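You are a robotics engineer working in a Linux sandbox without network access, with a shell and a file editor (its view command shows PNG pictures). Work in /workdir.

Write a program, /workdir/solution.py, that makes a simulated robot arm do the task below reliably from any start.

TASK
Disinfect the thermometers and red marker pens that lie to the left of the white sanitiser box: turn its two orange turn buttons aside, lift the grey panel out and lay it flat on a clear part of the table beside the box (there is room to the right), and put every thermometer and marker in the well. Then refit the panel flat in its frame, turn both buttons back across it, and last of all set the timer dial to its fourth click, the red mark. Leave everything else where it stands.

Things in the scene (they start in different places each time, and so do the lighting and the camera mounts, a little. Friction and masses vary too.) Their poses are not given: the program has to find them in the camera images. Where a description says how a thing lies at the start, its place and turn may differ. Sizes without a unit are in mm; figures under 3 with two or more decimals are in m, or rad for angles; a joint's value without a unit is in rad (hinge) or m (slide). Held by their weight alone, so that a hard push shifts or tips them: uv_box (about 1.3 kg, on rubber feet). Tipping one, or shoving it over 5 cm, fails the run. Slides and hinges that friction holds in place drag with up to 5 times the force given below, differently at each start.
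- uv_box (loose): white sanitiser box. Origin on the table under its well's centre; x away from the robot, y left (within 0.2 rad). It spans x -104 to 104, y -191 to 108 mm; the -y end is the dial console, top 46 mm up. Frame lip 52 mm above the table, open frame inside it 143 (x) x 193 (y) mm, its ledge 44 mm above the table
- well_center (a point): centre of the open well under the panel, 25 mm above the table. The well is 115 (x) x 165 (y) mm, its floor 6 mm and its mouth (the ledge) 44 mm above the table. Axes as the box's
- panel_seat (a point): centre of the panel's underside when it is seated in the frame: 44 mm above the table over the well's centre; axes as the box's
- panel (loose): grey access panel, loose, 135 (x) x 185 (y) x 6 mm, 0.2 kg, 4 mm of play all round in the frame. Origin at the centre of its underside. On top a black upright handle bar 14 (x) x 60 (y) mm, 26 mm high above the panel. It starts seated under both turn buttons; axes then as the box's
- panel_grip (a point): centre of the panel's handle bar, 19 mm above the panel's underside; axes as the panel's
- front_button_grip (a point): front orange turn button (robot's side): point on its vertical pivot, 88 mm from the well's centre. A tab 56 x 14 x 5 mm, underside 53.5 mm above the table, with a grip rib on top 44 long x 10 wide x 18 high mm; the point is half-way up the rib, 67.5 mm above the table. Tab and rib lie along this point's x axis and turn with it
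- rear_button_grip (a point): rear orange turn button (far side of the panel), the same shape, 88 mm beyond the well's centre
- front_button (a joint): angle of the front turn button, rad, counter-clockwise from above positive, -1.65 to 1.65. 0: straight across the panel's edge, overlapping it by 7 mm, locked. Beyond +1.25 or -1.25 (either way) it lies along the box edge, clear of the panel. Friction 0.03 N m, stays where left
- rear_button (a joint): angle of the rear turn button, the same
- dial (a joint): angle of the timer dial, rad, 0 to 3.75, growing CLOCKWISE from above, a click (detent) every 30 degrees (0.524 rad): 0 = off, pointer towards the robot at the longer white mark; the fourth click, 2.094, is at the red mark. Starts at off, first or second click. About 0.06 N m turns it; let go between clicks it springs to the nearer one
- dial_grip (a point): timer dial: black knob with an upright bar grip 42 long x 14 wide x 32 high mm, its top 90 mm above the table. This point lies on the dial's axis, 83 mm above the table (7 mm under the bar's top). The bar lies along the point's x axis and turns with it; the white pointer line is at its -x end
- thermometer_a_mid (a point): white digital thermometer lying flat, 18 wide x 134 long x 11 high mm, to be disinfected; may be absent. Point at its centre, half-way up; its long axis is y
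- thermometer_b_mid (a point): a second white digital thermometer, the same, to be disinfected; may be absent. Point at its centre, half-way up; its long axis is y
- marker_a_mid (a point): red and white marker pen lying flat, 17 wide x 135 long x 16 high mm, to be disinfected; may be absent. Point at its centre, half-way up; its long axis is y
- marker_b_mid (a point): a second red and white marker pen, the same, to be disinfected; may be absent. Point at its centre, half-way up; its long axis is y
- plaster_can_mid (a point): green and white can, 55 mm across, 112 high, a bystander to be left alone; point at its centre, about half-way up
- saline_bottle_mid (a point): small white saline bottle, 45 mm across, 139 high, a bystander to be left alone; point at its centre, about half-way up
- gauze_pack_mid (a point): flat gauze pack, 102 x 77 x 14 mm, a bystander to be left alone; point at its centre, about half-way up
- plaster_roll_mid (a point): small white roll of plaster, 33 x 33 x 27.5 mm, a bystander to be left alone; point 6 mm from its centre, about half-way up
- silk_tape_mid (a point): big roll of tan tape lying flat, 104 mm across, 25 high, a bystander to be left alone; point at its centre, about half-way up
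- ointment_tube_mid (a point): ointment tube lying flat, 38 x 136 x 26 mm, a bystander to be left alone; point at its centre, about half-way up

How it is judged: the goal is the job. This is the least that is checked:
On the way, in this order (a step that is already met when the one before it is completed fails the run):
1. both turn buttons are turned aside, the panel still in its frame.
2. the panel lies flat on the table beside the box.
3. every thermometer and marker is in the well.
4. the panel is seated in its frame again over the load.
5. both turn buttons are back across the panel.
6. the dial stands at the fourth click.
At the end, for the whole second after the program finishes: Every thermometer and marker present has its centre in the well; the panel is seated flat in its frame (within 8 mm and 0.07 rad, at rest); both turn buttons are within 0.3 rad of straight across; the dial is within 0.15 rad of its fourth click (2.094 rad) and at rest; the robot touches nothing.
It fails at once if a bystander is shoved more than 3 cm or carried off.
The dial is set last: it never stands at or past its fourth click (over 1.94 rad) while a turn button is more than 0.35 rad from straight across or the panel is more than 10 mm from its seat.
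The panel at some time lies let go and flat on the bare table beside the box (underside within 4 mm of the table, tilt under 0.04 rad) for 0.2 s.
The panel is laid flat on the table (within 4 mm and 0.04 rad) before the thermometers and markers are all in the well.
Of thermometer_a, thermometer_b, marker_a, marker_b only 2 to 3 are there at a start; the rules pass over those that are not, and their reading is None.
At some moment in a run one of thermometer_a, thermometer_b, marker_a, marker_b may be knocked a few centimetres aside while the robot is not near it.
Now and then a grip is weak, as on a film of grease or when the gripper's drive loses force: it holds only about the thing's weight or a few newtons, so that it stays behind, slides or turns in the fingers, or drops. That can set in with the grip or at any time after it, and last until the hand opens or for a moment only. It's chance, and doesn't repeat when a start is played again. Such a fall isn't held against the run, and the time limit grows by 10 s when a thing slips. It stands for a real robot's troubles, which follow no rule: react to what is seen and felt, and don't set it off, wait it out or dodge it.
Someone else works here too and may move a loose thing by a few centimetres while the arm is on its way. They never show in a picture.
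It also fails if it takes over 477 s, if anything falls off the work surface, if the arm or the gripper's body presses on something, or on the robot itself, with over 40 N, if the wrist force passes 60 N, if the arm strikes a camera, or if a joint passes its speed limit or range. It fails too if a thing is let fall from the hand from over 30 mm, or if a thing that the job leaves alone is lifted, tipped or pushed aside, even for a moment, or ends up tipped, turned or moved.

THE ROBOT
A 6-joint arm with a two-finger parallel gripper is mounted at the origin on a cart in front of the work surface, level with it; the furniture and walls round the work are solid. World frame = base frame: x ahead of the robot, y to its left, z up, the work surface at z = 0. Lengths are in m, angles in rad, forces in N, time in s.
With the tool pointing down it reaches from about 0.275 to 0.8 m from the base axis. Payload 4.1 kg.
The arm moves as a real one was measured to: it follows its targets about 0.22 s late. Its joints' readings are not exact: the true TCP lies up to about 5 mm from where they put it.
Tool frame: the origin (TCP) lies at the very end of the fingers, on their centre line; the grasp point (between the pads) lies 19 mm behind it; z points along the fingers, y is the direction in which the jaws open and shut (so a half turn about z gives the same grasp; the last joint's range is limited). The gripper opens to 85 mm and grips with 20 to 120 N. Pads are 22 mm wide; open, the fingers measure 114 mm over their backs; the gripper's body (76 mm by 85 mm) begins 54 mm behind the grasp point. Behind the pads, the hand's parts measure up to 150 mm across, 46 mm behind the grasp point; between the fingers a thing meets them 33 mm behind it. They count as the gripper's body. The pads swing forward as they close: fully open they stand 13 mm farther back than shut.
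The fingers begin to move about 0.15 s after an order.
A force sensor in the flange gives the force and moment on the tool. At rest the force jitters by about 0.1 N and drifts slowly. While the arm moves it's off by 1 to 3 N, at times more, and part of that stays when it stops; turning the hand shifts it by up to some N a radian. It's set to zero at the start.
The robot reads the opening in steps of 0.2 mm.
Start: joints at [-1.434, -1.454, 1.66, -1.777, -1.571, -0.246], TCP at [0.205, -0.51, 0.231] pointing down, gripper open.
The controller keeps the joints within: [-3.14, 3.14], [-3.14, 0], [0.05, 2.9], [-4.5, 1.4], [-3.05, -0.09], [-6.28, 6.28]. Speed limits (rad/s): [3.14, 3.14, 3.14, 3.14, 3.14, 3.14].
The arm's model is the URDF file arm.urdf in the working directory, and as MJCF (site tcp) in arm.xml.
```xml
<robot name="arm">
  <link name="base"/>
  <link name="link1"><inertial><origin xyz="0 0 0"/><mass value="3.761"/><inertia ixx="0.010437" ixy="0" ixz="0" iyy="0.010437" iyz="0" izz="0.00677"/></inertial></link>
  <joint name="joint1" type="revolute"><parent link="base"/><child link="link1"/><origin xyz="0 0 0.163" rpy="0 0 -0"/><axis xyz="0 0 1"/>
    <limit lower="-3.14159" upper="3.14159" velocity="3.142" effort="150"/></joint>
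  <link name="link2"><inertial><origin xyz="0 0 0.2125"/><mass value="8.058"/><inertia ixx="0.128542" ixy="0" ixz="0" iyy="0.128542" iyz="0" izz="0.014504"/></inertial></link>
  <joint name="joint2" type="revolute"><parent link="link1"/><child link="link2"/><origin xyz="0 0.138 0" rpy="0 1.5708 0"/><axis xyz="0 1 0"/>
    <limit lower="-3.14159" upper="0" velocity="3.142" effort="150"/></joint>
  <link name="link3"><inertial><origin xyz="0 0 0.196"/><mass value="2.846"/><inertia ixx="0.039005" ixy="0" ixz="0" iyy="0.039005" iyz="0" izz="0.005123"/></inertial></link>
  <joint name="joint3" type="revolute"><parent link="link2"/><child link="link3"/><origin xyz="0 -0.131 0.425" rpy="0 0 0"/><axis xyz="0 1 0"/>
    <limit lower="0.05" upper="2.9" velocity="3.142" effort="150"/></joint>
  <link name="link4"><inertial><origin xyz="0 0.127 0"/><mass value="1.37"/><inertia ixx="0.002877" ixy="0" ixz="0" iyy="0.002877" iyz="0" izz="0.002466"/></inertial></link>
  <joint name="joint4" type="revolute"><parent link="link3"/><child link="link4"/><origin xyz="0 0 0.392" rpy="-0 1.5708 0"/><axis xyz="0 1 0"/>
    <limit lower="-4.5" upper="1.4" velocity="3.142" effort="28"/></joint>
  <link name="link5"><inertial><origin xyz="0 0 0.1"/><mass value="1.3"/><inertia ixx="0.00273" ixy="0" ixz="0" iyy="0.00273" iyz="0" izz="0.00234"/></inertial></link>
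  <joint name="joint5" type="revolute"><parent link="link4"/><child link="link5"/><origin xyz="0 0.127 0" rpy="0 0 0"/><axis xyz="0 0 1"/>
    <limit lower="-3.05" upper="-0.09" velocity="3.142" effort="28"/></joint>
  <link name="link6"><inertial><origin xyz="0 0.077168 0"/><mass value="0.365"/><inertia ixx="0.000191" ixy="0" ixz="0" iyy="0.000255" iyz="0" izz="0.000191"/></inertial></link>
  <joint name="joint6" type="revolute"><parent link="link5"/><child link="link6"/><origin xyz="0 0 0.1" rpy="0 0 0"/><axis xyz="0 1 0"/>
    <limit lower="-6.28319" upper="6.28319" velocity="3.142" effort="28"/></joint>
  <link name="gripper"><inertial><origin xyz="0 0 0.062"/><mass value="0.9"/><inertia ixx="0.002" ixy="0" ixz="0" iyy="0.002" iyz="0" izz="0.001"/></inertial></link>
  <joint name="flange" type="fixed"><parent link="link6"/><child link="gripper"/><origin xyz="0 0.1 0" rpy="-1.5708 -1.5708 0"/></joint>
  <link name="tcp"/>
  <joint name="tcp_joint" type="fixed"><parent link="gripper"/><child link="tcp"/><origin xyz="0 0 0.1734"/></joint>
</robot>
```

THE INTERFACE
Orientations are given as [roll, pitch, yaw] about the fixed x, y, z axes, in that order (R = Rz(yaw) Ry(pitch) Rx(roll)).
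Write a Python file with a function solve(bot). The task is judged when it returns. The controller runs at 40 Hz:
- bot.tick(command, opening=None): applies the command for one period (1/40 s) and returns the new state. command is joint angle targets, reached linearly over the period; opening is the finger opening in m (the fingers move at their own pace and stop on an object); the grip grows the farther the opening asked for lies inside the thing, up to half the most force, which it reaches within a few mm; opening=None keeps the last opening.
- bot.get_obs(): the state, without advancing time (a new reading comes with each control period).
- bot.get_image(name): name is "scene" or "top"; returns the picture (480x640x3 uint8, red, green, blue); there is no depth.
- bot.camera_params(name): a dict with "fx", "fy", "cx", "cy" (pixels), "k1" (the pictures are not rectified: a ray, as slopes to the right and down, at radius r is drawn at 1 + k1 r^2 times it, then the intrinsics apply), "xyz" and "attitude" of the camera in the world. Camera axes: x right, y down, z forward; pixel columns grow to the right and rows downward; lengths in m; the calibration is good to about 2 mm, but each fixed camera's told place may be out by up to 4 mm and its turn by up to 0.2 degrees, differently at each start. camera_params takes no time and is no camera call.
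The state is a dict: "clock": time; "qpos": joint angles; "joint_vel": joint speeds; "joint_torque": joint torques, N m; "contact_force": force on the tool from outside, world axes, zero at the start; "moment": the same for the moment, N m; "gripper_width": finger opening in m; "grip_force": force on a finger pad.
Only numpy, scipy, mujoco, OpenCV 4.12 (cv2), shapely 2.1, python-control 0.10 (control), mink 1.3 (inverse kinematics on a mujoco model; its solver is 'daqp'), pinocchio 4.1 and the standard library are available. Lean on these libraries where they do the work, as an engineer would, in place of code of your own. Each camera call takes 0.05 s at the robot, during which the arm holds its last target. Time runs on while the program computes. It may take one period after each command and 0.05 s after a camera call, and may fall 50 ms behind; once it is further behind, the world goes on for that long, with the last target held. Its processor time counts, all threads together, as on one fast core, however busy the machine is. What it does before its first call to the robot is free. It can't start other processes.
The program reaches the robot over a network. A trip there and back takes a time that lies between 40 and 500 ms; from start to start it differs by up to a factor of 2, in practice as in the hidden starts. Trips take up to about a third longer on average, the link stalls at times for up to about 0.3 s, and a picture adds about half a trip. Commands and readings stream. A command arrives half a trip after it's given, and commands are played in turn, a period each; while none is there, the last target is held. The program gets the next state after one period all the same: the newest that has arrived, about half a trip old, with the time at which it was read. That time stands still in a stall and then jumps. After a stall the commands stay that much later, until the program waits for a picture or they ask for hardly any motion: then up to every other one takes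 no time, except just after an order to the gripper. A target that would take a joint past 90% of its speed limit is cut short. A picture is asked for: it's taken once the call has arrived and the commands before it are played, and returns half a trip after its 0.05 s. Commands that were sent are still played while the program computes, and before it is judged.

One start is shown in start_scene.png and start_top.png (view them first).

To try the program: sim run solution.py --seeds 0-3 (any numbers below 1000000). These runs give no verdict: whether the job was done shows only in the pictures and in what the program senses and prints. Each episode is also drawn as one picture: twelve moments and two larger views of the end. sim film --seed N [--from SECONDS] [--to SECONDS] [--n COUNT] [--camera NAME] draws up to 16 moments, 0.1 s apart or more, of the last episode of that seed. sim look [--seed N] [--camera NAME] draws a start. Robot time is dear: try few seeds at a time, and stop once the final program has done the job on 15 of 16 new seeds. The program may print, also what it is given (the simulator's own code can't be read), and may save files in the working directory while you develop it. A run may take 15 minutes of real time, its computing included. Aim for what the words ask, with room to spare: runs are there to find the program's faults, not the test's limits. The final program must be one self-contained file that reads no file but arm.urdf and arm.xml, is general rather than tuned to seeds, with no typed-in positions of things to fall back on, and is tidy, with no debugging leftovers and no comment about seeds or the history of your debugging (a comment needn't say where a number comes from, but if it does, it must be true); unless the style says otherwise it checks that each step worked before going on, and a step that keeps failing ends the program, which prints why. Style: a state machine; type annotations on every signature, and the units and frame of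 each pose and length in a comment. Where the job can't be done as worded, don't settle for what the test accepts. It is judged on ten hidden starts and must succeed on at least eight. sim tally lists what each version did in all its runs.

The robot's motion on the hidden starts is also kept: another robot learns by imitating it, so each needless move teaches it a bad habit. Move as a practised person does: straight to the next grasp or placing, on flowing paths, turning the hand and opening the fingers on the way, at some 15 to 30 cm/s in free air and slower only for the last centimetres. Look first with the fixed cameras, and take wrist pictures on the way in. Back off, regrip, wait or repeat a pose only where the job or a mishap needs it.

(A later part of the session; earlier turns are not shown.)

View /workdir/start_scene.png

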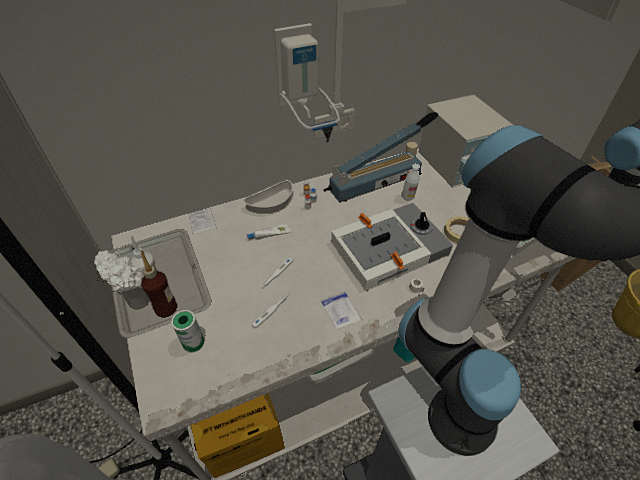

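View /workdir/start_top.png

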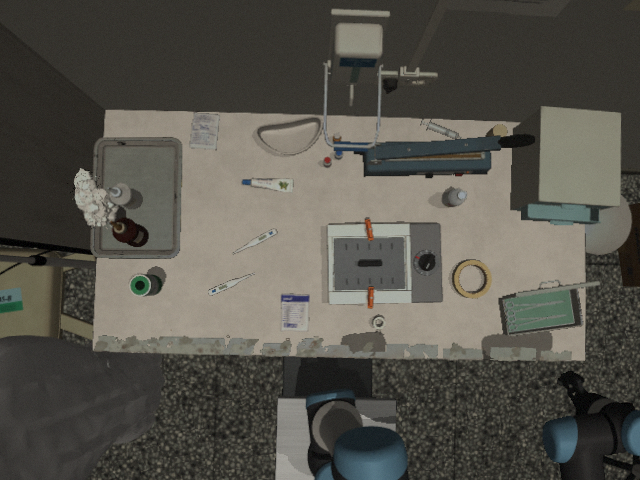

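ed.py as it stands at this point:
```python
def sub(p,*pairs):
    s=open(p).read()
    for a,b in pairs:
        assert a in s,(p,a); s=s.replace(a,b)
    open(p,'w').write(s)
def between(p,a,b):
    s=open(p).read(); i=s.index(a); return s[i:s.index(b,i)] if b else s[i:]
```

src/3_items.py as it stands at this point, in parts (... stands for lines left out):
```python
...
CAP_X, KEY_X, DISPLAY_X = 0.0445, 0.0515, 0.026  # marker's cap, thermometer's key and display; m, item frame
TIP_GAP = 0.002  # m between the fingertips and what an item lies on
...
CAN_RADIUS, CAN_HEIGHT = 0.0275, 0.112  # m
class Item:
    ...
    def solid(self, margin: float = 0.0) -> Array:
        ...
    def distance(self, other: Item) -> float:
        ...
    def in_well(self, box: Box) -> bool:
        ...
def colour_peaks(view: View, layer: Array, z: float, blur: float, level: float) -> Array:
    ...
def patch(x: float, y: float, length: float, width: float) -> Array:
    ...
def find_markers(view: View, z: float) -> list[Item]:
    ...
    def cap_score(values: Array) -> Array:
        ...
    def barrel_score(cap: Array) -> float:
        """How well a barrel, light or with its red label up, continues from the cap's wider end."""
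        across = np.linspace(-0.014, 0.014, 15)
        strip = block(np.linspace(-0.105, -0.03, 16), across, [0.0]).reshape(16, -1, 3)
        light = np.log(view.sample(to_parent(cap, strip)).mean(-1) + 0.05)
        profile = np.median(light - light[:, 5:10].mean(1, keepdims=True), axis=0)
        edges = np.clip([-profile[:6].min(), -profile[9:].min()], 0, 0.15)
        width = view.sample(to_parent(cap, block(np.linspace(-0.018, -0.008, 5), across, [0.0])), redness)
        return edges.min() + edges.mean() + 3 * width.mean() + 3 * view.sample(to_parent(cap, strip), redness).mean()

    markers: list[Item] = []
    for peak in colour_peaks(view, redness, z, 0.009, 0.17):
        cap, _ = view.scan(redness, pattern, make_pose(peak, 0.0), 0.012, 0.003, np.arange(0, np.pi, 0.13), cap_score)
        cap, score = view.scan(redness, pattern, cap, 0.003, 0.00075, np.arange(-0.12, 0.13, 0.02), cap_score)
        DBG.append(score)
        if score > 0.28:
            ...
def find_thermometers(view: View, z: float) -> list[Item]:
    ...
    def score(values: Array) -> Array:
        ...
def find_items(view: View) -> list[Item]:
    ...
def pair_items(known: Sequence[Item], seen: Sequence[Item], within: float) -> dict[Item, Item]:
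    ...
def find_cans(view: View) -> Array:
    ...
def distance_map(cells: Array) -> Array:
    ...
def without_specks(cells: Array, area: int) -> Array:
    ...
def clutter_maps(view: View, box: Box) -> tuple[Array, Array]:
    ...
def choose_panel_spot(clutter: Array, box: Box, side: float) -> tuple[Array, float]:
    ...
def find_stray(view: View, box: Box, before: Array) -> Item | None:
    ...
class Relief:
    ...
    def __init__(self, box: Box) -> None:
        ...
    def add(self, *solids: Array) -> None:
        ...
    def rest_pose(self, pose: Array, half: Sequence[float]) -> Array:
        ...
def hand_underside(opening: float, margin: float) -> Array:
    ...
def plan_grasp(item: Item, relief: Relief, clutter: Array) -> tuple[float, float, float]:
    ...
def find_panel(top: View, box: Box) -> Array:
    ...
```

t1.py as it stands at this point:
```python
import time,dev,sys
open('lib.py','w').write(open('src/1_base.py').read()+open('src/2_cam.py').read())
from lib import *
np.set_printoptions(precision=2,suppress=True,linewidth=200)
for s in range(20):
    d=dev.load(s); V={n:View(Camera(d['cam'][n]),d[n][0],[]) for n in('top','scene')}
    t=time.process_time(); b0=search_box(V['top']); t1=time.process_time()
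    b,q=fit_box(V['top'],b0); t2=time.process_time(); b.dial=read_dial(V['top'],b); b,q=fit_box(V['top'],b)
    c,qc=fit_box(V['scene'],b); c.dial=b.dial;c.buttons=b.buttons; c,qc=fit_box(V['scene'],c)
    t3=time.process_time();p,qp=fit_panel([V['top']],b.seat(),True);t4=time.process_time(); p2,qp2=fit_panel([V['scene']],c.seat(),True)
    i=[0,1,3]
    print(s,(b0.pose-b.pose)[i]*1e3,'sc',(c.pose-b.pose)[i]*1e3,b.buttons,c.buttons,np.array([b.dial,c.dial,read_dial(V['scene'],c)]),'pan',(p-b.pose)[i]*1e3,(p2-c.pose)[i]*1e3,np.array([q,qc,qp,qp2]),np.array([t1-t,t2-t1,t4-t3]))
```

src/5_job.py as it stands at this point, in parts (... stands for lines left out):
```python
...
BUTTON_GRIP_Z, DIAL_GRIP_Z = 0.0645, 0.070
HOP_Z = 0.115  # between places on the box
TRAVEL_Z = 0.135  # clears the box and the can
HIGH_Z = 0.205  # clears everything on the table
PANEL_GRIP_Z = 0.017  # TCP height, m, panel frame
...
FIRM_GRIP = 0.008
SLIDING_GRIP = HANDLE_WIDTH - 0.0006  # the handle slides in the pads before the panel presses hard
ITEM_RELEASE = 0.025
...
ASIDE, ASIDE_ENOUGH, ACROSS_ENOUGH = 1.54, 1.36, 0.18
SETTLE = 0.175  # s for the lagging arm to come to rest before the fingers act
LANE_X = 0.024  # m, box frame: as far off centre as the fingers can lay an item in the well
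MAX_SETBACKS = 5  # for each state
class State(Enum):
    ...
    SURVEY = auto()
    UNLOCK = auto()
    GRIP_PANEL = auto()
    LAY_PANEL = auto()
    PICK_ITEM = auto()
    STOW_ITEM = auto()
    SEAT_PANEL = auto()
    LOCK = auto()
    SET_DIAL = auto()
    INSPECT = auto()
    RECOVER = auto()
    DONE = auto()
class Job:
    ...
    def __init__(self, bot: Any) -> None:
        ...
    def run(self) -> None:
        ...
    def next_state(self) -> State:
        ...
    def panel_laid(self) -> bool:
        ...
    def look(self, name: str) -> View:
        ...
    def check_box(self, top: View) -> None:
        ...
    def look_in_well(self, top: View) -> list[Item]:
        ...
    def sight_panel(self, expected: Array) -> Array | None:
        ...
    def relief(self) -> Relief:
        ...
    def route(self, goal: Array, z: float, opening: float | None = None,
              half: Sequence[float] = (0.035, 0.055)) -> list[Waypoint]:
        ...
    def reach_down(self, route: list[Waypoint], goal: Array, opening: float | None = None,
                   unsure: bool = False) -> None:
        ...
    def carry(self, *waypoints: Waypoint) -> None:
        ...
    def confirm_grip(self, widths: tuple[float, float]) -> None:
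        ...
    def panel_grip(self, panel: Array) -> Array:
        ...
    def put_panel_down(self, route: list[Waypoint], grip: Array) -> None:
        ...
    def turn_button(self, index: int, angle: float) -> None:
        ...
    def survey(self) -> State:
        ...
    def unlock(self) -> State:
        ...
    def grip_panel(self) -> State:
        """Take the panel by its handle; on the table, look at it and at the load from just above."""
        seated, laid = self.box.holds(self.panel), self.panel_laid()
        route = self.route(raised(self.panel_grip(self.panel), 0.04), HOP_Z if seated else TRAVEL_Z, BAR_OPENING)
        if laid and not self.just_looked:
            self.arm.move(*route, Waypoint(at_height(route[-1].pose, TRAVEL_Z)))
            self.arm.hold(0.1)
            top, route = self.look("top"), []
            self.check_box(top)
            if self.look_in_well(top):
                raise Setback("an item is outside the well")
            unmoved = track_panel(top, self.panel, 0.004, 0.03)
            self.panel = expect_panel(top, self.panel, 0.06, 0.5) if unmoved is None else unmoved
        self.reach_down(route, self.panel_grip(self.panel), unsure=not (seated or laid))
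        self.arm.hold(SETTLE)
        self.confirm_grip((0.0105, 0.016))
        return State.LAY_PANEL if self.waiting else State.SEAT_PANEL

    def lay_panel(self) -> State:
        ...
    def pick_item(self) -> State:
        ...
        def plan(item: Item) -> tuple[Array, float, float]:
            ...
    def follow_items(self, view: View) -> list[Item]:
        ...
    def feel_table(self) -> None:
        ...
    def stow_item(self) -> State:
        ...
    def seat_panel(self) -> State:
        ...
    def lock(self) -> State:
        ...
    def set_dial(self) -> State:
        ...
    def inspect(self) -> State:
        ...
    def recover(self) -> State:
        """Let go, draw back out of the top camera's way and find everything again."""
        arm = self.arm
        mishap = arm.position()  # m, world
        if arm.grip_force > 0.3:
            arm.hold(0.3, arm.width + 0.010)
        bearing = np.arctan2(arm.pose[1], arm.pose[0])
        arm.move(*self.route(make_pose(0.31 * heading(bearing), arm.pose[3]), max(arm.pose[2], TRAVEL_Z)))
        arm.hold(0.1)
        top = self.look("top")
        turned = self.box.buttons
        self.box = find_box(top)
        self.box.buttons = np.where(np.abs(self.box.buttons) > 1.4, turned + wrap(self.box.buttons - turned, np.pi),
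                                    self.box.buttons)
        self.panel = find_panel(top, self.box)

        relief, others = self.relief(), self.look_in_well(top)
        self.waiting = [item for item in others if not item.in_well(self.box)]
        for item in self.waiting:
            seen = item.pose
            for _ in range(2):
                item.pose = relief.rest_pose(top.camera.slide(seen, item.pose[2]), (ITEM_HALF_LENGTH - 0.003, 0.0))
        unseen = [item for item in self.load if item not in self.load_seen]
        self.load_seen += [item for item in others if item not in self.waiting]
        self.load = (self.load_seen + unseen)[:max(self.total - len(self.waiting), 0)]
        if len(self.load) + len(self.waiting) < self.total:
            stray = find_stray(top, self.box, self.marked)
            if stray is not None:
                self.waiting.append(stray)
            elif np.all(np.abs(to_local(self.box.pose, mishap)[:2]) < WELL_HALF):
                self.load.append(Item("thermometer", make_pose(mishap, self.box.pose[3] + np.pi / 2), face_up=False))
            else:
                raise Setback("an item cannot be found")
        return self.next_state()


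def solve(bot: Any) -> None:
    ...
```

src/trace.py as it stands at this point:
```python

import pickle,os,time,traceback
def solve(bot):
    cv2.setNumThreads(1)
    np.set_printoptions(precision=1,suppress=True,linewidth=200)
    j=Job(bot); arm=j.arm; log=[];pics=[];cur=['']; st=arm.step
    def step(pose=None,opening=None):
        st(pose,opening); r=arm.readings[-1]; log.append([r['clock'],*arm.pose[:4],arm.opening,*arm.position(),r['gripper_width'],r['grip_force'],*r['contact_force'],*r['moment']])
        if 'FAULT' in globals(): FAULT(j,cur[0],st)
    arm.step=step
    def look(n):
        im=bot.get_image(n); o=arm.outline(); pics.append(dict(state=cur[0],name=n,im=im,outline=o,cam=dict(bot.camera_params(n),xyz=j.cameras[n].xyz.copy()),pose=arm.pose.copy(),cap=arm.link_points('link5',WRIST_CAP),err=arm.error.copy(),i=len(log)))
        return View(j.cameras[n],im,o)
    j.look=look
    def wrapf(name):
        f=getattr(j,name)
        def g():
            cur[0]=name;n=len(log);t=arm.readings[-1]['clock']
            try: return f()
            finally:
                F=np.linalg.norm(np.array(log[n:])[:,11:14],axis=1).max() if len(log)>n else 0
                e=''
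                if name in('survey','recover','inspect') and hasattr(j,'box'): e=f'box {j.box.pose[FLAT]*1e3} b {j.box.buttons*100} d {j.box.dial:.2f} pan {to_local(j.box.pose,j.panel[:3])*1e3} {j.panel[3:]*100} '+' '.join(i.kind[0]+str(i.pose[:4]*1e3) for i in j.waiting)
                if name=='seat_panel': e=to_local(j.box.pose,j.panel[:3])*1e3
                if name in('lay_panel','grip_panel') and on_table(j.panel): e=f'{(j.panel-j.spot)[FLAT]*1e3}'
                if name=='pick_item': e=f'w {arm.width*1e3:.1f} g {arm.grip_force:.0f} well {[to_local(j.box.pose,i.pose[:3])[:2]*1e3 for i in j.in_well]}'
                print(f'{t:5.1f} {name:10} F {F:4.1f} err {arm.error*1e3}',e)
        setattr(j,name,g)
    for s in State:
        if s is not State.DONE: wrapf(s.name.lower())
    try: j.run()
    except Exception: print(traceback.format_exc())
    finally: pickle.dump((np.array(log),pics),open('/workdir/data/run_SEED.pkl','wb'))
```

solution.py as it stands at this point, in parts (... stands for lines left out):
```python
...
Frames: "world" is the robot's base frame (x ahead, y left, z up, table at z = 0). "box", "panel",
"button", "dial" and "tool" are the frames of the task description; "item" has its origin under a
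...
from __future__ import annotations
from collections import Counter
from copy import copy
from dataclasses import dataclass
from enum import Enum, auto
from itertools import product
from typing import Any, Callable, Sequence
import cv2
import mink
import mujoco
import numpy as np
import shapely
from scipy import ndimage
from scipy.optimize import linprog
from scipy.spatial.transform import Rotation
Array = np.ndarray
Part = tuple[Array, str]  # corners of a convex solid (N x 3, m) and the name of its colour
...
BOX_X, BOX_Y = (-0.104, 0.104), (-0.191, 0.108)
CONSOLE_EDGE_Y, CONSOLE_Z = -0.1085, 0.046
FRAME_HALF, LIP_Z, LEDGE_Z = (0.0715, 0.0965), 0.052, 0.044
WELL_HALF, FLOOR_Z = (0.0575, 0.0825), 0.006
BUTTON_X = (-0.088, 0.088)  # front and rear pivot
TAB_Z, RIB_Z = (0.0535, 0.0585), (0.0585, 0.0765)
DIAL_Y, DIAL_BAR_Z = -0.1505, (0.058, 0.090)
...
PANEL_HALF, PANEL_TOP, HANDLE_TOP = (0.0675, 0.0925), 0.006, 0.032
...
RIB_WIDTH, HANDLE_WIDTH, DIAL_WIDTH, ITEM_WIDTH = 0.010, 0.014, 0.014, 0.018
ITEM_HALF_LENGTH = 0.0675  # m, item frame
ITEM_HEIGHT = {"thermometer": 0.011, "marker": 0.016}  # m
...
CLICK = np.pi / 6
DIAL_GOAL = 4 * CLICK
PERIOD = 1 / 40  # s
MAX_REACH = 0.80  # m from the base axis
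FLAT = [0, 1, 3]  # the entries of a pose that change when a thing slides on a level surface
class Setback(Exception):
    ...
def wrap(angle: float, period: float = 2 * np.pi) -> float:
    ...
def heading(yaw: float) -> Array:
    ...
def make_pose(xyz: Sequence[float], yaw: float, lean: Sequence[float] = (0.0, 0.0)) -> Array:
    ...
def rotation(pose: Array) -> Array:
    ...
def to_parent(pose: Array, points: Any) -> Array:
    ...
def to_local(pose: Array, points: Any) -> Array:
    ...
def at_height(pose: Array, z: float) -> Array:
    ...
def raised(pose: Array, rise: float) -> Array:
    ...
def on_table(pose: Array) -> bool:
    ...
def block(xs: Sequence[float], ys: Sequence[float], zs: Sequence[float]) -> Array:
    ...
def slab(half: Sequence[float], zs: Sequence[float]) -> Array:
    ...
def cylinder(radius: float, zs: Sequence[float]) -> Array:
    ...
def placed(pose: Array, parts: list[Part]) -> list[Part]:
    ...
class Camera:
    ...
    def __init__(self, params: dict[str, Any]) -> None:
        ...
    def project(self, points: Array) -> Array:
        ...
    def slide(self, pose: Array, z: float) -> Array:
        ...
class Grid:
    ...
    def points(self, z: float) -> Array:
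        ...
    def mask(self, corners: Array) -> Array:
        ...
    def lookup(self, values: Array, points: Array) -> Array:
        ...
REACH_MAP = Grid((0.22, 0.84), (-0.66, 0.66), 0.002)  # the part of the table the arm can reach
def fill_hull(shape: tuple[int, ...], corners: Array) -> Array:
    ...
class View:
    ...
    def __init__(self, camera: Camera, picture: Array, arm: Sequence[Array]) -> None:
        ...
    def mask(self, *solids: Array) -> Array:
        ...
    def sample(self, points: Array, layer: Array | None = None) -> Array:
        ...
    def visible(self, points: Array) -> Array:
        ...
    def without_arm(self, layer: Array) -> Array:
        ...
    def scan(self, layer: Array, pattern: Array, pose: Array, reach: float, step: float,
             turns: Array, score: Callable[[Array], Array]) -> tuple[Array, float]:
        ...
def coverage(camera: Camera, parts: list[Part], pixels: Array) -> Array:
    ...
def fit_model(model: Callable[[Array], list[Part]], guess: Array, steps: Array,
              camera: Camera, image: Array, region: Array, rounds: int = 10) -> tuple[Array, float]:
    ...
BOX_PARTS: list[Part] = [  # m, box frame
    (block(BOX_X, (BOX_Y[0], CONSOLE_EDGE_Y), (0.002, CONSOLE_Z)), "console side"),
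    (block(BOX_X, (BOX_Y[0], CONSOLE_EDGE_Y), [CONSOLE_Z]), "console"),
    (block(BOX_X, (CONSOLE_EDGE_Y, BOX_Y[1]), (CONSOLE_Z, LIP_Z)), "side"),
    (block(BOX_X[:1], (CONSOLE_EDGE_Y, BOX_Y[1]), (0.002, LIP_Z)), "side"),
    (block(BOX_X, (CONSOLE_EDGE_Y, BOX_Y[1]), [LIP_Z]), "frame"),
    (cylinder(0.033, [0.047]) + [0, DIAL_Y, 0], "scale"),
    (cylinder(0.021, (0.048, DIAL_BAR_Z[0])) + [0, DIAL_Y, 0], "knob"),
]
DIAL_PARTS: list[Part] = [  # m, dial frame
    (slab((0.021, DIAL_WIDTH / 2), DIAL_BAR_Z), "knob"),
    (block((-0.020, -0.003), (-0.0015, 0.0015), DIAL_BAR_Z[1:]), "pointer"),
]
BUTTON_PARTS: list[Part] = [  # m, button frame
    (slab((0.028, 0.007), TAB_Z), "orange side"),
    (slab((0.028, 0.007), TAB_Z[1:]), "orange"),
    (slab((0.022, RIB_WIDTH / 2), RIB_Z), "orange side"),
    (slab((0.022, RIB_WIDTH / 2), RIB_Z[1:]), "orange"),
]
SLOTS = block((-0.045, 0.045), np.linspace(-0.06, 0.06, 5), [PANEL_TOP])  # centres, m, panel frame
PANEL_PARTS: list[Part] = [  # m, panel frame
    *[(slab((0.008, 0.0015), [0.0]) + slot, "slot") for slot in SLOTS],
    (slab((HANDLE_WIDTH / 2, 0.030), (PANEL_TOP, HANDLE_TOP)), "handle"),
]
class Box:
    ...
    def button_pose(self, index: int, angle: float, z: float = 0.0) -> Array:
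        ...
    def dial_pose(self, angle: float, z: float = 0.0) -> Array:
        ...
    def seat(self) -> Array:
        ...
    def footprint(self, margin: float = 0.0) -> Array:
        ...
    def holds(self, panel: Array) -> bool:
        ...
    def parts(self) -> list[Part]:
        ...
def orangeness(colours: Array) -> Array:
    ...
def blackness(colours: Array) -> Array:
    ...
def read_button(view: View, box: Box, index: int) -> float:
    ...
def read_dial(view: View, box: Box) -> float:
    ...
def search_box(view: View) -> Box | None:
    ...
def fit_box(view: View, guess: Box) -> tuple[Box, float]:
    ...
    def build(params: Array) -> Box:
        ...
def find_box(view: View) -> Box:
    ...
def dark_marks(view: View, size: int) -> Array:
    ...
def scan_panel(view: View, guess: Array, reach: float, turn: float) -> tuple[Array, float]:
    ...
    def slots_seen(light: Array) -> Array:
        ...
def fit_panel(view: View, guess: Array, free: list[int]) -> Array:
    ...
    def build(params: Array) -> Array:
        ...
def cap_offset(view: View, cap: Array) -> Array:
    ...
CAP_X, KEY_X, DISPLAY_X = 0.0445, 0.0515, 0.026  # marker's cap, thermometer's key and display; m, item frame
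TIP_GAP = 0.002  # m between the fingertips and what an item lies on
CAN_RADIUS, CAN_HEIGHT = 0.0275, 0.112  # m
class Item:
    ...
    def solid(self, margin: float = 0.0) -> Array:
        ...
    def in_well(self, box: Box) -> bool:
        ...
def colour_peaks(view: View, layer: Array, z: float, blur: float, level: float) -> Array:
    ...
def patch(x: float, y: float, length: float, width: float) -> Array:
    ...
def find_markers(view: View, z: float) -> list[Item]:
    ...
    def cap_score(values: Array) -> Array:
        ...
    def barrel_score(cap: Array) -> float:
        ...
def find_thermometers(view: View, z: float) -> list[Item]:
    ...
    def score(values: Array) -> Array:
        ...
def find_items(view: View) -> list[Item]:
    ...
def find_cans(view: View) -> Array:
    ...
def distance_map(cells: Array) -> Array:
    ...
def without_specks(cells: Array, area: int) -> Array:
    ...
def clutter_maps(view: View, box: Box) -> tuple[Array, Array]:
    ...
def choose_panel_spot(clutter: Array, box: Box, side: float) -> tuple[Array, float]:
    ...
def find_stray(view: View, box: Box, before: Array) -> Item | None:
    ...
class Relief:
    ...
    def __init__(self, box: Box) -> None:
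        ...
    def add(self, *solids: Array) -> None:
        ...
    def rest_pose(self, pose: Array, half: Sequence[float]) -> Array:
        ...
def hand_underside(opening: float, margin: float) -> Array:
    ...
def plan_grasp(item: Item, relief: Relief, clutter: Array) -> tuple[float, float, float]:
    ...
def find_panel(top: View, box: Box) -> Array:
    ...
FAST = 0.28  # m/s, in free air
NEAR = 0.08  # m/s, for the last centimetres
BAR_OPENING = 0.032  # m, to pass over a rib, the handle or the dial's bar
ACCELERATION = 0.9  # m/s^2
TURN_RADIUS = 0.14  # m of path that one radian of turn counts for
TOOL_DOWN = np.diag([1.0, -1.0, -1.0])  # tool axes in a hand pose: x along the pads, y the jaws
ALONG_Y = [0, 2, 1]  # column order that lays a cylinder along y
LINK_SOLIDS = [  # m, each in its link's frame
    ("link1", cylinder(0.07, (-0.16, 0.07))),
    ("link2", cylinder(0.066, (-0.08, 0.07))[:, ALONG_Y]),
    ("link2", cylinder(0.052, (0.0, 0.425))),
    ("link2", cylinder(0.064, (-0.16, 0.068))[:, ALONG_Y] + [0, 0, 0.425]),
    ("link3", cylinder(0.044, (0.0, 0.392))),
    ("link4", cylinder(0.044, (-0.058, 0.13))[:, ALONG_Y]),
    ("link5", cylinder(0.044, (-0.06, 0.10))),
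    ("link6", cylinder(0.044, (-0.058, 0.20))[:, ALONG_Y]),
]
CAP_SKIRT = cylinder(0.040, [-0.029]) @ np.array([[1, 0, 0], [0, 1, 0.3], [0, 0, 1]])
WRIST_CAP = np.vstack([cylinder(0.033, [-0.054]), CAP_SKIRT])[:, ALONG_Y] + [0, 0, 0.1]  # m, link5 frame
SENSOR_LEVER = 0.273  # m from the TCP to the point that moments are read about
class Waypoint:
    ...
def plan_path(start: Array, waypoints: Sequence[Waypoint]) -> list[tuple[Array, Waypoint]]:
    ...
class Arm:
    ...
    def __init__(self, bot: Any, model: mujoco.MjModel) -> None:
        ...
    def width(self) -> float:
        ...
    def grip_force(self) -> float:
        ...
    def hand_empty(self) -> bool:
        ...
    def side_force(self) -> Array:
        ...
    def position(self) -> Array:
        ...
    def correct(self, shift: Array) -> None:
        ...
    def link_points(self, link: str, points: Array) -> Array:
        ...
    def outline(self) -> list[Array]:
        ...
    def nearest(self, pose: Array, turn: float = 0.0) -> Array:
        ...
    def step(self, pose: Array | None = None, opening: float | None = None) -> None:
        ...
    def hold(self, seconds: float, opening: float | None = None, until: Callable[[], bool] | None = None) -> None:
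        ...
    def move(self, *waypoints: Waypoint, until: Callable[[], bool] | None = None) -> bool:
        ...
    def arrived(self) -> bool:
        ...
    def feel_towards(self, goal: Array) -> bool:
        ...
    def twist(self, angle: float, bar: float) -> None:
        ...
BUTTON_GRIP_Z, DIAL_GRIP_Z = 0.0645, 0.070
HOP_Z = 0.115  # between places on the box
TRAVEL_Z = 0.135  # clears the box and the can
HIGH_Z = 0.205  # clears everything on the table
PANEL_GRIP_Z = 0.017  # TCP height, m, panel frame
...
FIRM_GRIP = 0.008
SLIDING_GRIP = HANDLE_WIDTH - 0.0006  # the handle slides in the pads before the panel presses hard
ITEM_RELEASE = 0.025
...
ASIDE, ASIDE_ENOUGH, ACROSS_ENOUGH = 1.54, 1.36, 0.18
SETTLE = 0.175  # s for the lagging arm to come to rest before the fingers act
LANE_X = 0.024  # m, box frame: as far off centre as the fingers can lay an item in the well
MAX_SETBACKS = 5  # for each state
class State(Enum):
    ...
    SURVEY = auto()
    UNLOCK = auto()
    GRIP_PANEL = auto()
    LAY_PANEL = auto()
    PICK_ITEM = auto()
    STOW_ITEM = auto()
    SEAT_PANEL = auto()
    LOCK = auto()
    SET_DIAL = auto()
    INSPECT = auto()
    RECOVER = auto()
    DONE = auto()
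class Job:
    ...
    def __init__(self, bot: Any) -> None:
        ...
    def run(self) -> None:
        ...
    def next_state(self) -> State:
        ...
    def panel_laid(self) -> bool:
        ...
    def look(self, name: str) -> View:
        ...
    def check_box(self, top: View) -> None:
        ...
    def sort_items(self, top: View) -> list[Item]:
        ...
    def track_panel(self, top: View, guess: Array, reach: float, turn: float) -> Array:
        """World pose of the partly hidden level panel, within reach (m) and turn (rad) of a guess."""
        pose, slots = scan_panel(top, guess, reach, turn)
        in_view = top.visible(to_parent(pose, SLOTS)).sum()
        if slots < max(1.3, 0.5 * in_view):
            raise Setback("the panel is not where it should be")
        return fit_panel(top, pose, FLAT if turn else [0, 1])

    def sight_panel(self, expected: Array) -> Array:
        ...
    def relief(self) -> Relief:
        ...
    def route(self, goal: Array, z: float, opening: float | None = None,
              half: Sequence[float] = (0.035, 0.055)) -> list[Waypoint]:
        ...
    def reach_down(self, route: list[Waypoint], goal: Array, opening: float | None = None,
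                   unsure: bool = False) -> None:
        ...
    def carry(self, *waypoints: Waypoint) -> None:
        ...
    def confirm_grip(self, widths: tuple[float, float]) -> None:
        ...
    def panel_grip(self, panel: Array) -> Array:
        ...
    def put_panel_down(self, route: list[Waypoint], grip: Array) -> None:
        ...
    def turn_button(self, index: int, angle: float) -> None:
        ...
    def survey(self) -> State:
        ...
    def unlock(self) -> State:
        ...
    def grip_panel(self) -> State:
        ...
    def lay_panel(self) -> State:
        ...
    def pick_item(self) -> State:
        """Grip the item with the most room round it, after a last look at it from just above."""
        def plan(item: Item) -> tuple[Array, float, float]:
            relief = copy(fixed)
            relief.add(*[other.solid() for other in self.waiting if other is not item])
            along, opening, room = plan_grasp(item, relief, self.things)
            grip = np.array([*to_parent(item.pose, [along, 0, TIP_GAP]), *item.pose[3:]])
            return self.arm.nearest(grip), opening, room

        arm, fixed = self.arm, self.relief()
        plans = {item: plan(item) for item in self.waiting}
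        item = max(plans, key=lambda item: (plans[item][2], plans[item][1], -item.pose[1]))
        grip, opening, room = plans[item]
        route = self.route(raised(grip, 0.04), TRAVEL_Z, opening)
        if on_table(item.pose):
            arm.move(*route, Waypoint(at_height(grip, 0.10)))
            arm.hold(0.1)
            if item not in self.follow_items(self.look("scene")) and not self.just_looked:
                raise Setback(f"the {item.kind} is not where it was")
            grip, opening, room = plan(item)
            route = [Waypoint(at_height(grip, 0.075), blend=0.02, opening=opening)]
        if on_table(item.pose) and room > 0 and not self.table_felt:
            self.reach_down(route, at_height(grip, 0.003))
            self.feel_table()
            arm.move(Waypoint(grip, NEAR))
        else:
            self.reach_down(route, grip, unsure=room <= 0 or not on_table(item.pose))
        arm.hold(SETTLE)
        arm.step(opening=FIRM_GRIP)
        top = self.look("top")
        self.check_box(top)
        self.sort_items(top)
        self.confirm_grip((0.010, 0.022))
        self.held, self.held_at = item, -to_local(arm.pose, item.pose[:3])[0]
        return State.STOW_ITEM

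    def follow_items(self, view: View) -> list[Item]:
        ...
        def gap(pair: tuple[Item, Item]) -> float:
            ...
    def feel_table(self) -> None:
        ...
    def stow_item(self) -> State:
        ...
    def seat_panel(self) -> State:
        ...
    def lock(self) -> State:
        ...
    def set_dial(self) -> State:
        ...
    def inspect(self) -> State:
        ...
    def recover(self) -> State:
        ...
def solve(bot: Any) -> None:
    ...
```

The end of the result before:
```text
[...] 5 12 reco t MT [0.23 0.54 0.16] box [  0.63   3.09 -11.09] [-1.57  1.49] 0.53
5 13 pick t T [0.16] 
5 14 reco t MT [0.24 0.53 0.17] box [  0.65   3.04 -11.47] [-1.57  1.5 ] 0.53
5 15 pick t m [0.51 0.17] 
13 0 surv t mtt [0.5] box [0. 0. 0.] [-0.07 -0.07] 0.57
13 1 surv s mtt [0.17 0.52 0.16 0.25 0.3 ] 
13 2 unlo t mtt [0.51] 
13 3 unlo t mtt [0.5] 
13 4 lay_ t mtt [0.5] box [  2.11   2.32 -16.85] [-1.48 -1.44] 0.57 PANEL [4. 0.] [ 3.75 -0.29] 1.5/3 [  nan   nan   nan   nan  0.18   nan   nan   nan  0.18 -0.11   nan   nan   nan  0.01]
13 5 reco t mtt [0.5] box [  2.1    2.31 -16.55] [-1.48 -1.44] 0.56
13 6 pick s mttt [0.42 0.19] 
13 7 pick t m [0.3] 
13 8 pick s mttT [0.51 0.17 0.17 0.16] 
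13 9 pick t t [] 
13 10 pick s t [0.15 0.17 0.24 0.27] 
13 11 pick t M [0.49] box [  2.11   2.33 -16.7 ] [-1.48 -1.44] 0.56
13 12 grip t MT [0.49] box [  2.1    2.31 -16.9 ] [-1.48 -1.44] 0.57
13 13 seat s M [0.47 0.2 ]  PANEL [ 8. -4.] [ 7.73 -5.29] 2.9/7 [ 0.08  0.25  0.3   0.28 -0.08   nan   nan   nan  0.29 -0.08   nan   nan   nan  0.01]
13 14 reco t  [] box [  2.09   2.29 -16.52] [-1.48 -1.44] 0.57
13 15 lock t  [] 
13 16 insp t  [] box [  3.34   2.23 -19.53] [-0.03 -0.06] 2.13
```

```bash
cd /workdir; python3 - <<'E'
from ed import *
sub('src/3_items.py',('        DBG.append(score)\n',''),('DBG=[]\n',''),('score > 0.28','score > 0.33'))
sub('src/2_cam.py',('max(1.3, 0.5 *','max(1.2, 0.3 *'))
sub('src/5_job.py',('at_height(grip, 0.003))','at_height(grip, 0.001))'),
('''            if self.look_in_well(top):
''','''            if self.look_in_well(top) and len(self.load_seen) < self.total:
'''),
('if not item.in_well(self.box)]\n','if not item.in_well(self.box)][:self.total - len(self.load_seen)]\n'))
sub('src/trace.py',('j.in_well','j.load_seen'),('    j.look=look\n','''    j.look=look
    sp=j.sight_panel;co=arm.correct
    def sight(e):
        r=sp(e); print('   sight',None if r is None else (r-e)[:3]*1e3); return r
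    j.sight_panel=sight
    def corr(s):
        if not j.aligned: print('   cap',s*1e3)
        co(s)
    arm.correct=corr
'''))
E
cat > go.sh <<'E'
cat src/[1-5]*.py > solution.py; cp solution.py lib.py; mkdir -p tr
one(){ s=$1; cat solution.py src/trace.py $FAULT | sed "s/SEED/$s/" > tr/t$s.py; sim run tr/t$s.py --seeds $s > tr/o$s.txt 2>&1; }
for s in "$@"; do one $s; sed 's/peaks (forces[^)]*)//; /^1 run/d' tr/o$s.txt; done
E
bash go.sh 0 5 13
```

```text
seed 0: ran (73.93 s, 1.26 s of it while the program computed)
  : {'wrist_N': 15.56, 'joint_speed': 0.48}; upsets: ['thermometer_a knocked at 51.0 s']
  printed:
      0.0 survey     F  0.0 err [0. 0. 0.] box [ 598.6  -38.9 -195.3] b [ 16.3 -18.1] d 0.52 pan [ 0.9  0.4 44. ] [-19.6   0.    0. ] m[ 394.8  427.4    0.  1650. ] t[464.5 325.7   0.  810. ] t[ 601.7  302.5    0.  1290. ]
       cap [3.3 0.9 0. ]
      0.0 unlock     F 15.2 err [4.5 0.2 0. ] 
      8.4 unlock     F 19.7 err [5.4 1.3 0. ] 
     12.9 grip_panel F 17.9 err [5.4 1.3 0. ] 
     15.5 lay_panel  F 18.3 err [5.4 1.3 0. ] [-0.3 -1.7  0. ]
     18.4 pick_item  F 22.7 err [5.4 1.3 2.2] w 15.9 g 43 well []
     27.9 stow_item  F 15.0 err [5.4 1.3 2.2] 
     30.9 pick_item  F 17.4 err [5.4 1.3 2.2] w 15.2 g 59 well [array([-22.4,  -2.2])]
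     35.6 stow_item  F 23.7 err [5.4 1.3 2.2] 
     38.8 pick_item  F 15.1 err [5.4 1.3 2.2] w 13.3 g 58 well [array([-22.4,  -2.2]), array([26.4, -1.7])]
     43.9 stow_item  F 17.4 err [5.4 1.3 2.2] 
     47.4 grip_panel F 14.8 err [5.4 1.3 2.2] [-0.6 -1.5 -7.7]
       sight [0.1 1.3 0. ]
       sight [ 0.9 -0.2  0. ]
     51.8 seat_panel F 17.0 err [5.4 1.3 2.2] [ 0.9 -0.1 44. ]
     55.8 lock       F 14.9 err [5.1 1.4 2.2] 
     60.5 lock       F 12.8 err [5.3 1.4 2.2] 
     65.2 set_dial   F 14.3 err [5.5 0.7 2.2] 
     70.4 inspect    F 12.2 err [5.5 0.7 2.2] box [ 598.6  -38.9 -194.2] b [ 4.5 -6.4] d 2.11 pan [ 0.4  0.5 44. ] [-20.5   0.    0. ] 
    Done: 3 items in the well, panel locked, dial at 2.11 rad.
seed 0 drawn, picture: /workdir/pics/film_30_0.png
seed 5: ran (90.44 s, 3.67 s of it while the program computed)
  : {'wrist_N': 18.09, 'joint_speed': 0.63}; upsets: ['marker_b knocked at 59.8 s']
  printed:
      0.0 survey     F  0.0 err [0. 0. 0.] box [518.   81.3 -87.8] b [-1.7 19.8] d 0.50 pan [-0.9 -0.8 44. ] [-8.5  0.   0. ] m[524.6 351.3   0.  390. ] t[579.8 313.8   0.  300. ] t[622.5 263.    0.    0. ]
       cap [-0.3  1.1  0. ]
      0.0 unlock     F 17.6 err [1.1 3.2 0. ] 
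      8.8 unlock     F 11.0 err [1.8 1.5 0. ] 
     13.4 grip_panel F 12.8 err [1.8 1.5 0. ] 
     16.1 lay_panel  F 17.0 err [1.8 1.5 0. ] [ 0.3 -1.9  0. ]
     19.9 pick_item  F 13.8 err [1.8 1.5 2.3] w 15.2 g 60 well []
     29.5 stow_item  F  5.4 err [1.8 1.5 2.3] 
    STOW_ITEM: it slipped from the fingers; looking again.
     30.2 recover    F  6.4 err [1.8 1.5 2.3] box [517.8  81.2 -86.1] b [-155.6  149.3] d 0.51 pan [  84.  -447.7    0. ] [-62.   0.   0.] m[524.3 351.8   0.  390. ] t[579.8 313.8   0.  300. ] t[622.5 263.    0.    0. ]
     31.9 pick_item  F  7.2 err [1.8 1.5 2.3] w 15.2 g 62 well []
     38.0 stow_item  F  6.0 err [1.8 1.5 2.3] 
     40.9 pick_item  F  7.5 err [1.8 1.5 2.3] w 15.2 g 60 well []
     45.3 stow_item  F  9.2 err [1.8 1.5 2.3] 
     48.0 pick_item  F 10.2 err [1.8 1.5 2.3] w 13.1 g 58 well [array([24.6,  0.5]), array([-21.5,   0.6])]
     52.4 stow_item  F 11.9 err [1.8 1.5 2.3] 
     55.2 grip_panel F  3.3 err [1.8 1.5 2.3] [-1.  -0.1 -8.4]
    GRIP_PANEL: the panel is not where it should be; looking again.
     58.2 recover    F  4.6 err [1.8 1.5 2.3] box [517.8  81.5 -86.7] b [-155.9  148.9] d 0.48 pan [  84.3 -448.     0. ] [-62.   0.   0.] 
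     61.0 grip_panel F  4.5 err [1.8 1.5 2.3] [-1.  -0.1 -8.2]
       sight [-2.4  0.7  0. ]
       sight [ 1.3 -0.3  0. ]
     65.9 seat_panel F 11.1 err [1.8 1.5 2.3] [ 1.3 -0.2 44. ]
     71.3 lock       F  7.9 err [1.4 2.2 2.3] 
     76.0 lock       F  9.5 err [1.7 2.  2.3] 
     80.8 set_dial   F  5.7 err [1.9 1.6 2.3] 
     86.8 inspect    F  4.0 err [1.9 1.6 2.3] box [518.1  81.2 -88.8] b [-1.7  4.6] d 2.12 pan [ 2.3  0.6 44. ] [-9.7  0.   0. ] 
    Done: 3 items in the well, panel locked, dial at 2.12 rad.
seed 5 drawn, picture: /workdir/pics/film_31_5.png
seed 13: ran (77.98 s, 1.95 s of it while the program computed)
  : {'wrist_N': 20.22, 'joint_speed': 0.49}; upsets: ['thermometer_a was moved 32 mm at 22.6 s', 'thermometer_a knocked at 51.6 s']
  printed:
      0.0 survey     F  0.0 err [0. 0. 0.] box [582.  105.1 -97. ] b [-6.5 -7.1] d 0.57 pan [-1.2  1.  44. ] [-9.7  0.   0. ] m[ 608.9  325.7    0.  4131.6] t[ 377.1  392.1    0.  5130. ] t[512.5 298.7   0.  810. ]
       cap [1.5 1.5 0. ]
      0.0 unlock     F 19.7 err [3.2 3.2 0. ] 
      8.8 unlock     F  9.9 err [3.4 2.  0. ] 
     13.5 grip_panel F 20.3 err [3.4 2.  0. ] 
     16.2 lay_panel  F 13.0 err [3.4 2.  0. ] [ 1.5 -1.1  0. ]
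     19.1 pick_item  F 13.0 err [3.4 2.  2.2] w 15.2 g 60 well []
     28.2 stow_item  F  4.3 err [3.4 2.  2.2] 
     30.8 pick_item  F  4.0 err [3.4 2.  2.2] w 13.1 g 60 well []
     34.8 stow_item  F  7.9 err [3.4 2.  2.2] 
     37.3 pick_item  F 11.2 err [3.4 2.  2.2] w 15.2 g 59 well [array([25.4, -1.8]), array([-21. ,  -1.2])]
     41.9 stow_item  F 11.7 err [3.4 2.  2.2] 
     44.8 grip_panel F  4.7 err [3.4 2.  2.2] [ 1.3 -1.1 -8.8]
     49.1 seat_panel F 10.1 err [3.4 2.  2.2] [  -9.3 -317.6    0. ]
    SEAT_PANEL: it slipped from the fingers; looking again.
     49.8 recover    F  3.2 err [3.4 2.  2.2] box [ 583.   105.9 -102.3] b [-152.  -143.8] d 0.55 pan [  -7.7 -317.2    0. ] [-11.8   0.    0. ] 
     51.5 grip_panel F  5.0 err [3.4 2.  2.2] [  3.   -0.9 -21.4]
       sight [-0.2  1.1  0. ]
       sight [ 0.7 -0.2  0. ]
     55.7 seat_panel F 13.4 err [3.4 2.  2.2] [ 0.7 -0.1 44. ]
     60.0 lock       F 13.3 err [4.3 1.7 2.2] 
     64.8 lock       F  9.3 err [4.5 1.4 2.2] 
     69.5 set_dial   F  7.9 err [5.  1.1 2.2] 
     74.6 inspect    F  6.0 err [5.  1.1 2.2] box [ 583.2  105.9 -102.8] b [-4.5 -6.1] d 2.10 pan [ 1.5  0.7 44. ] [-11.2   0.    0. ] 
    Done: 3 items in the well, panel locked, dial at 2.10 rad.
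seed 13 drawn, picture: /workdir/pics/film_32_13.png
```

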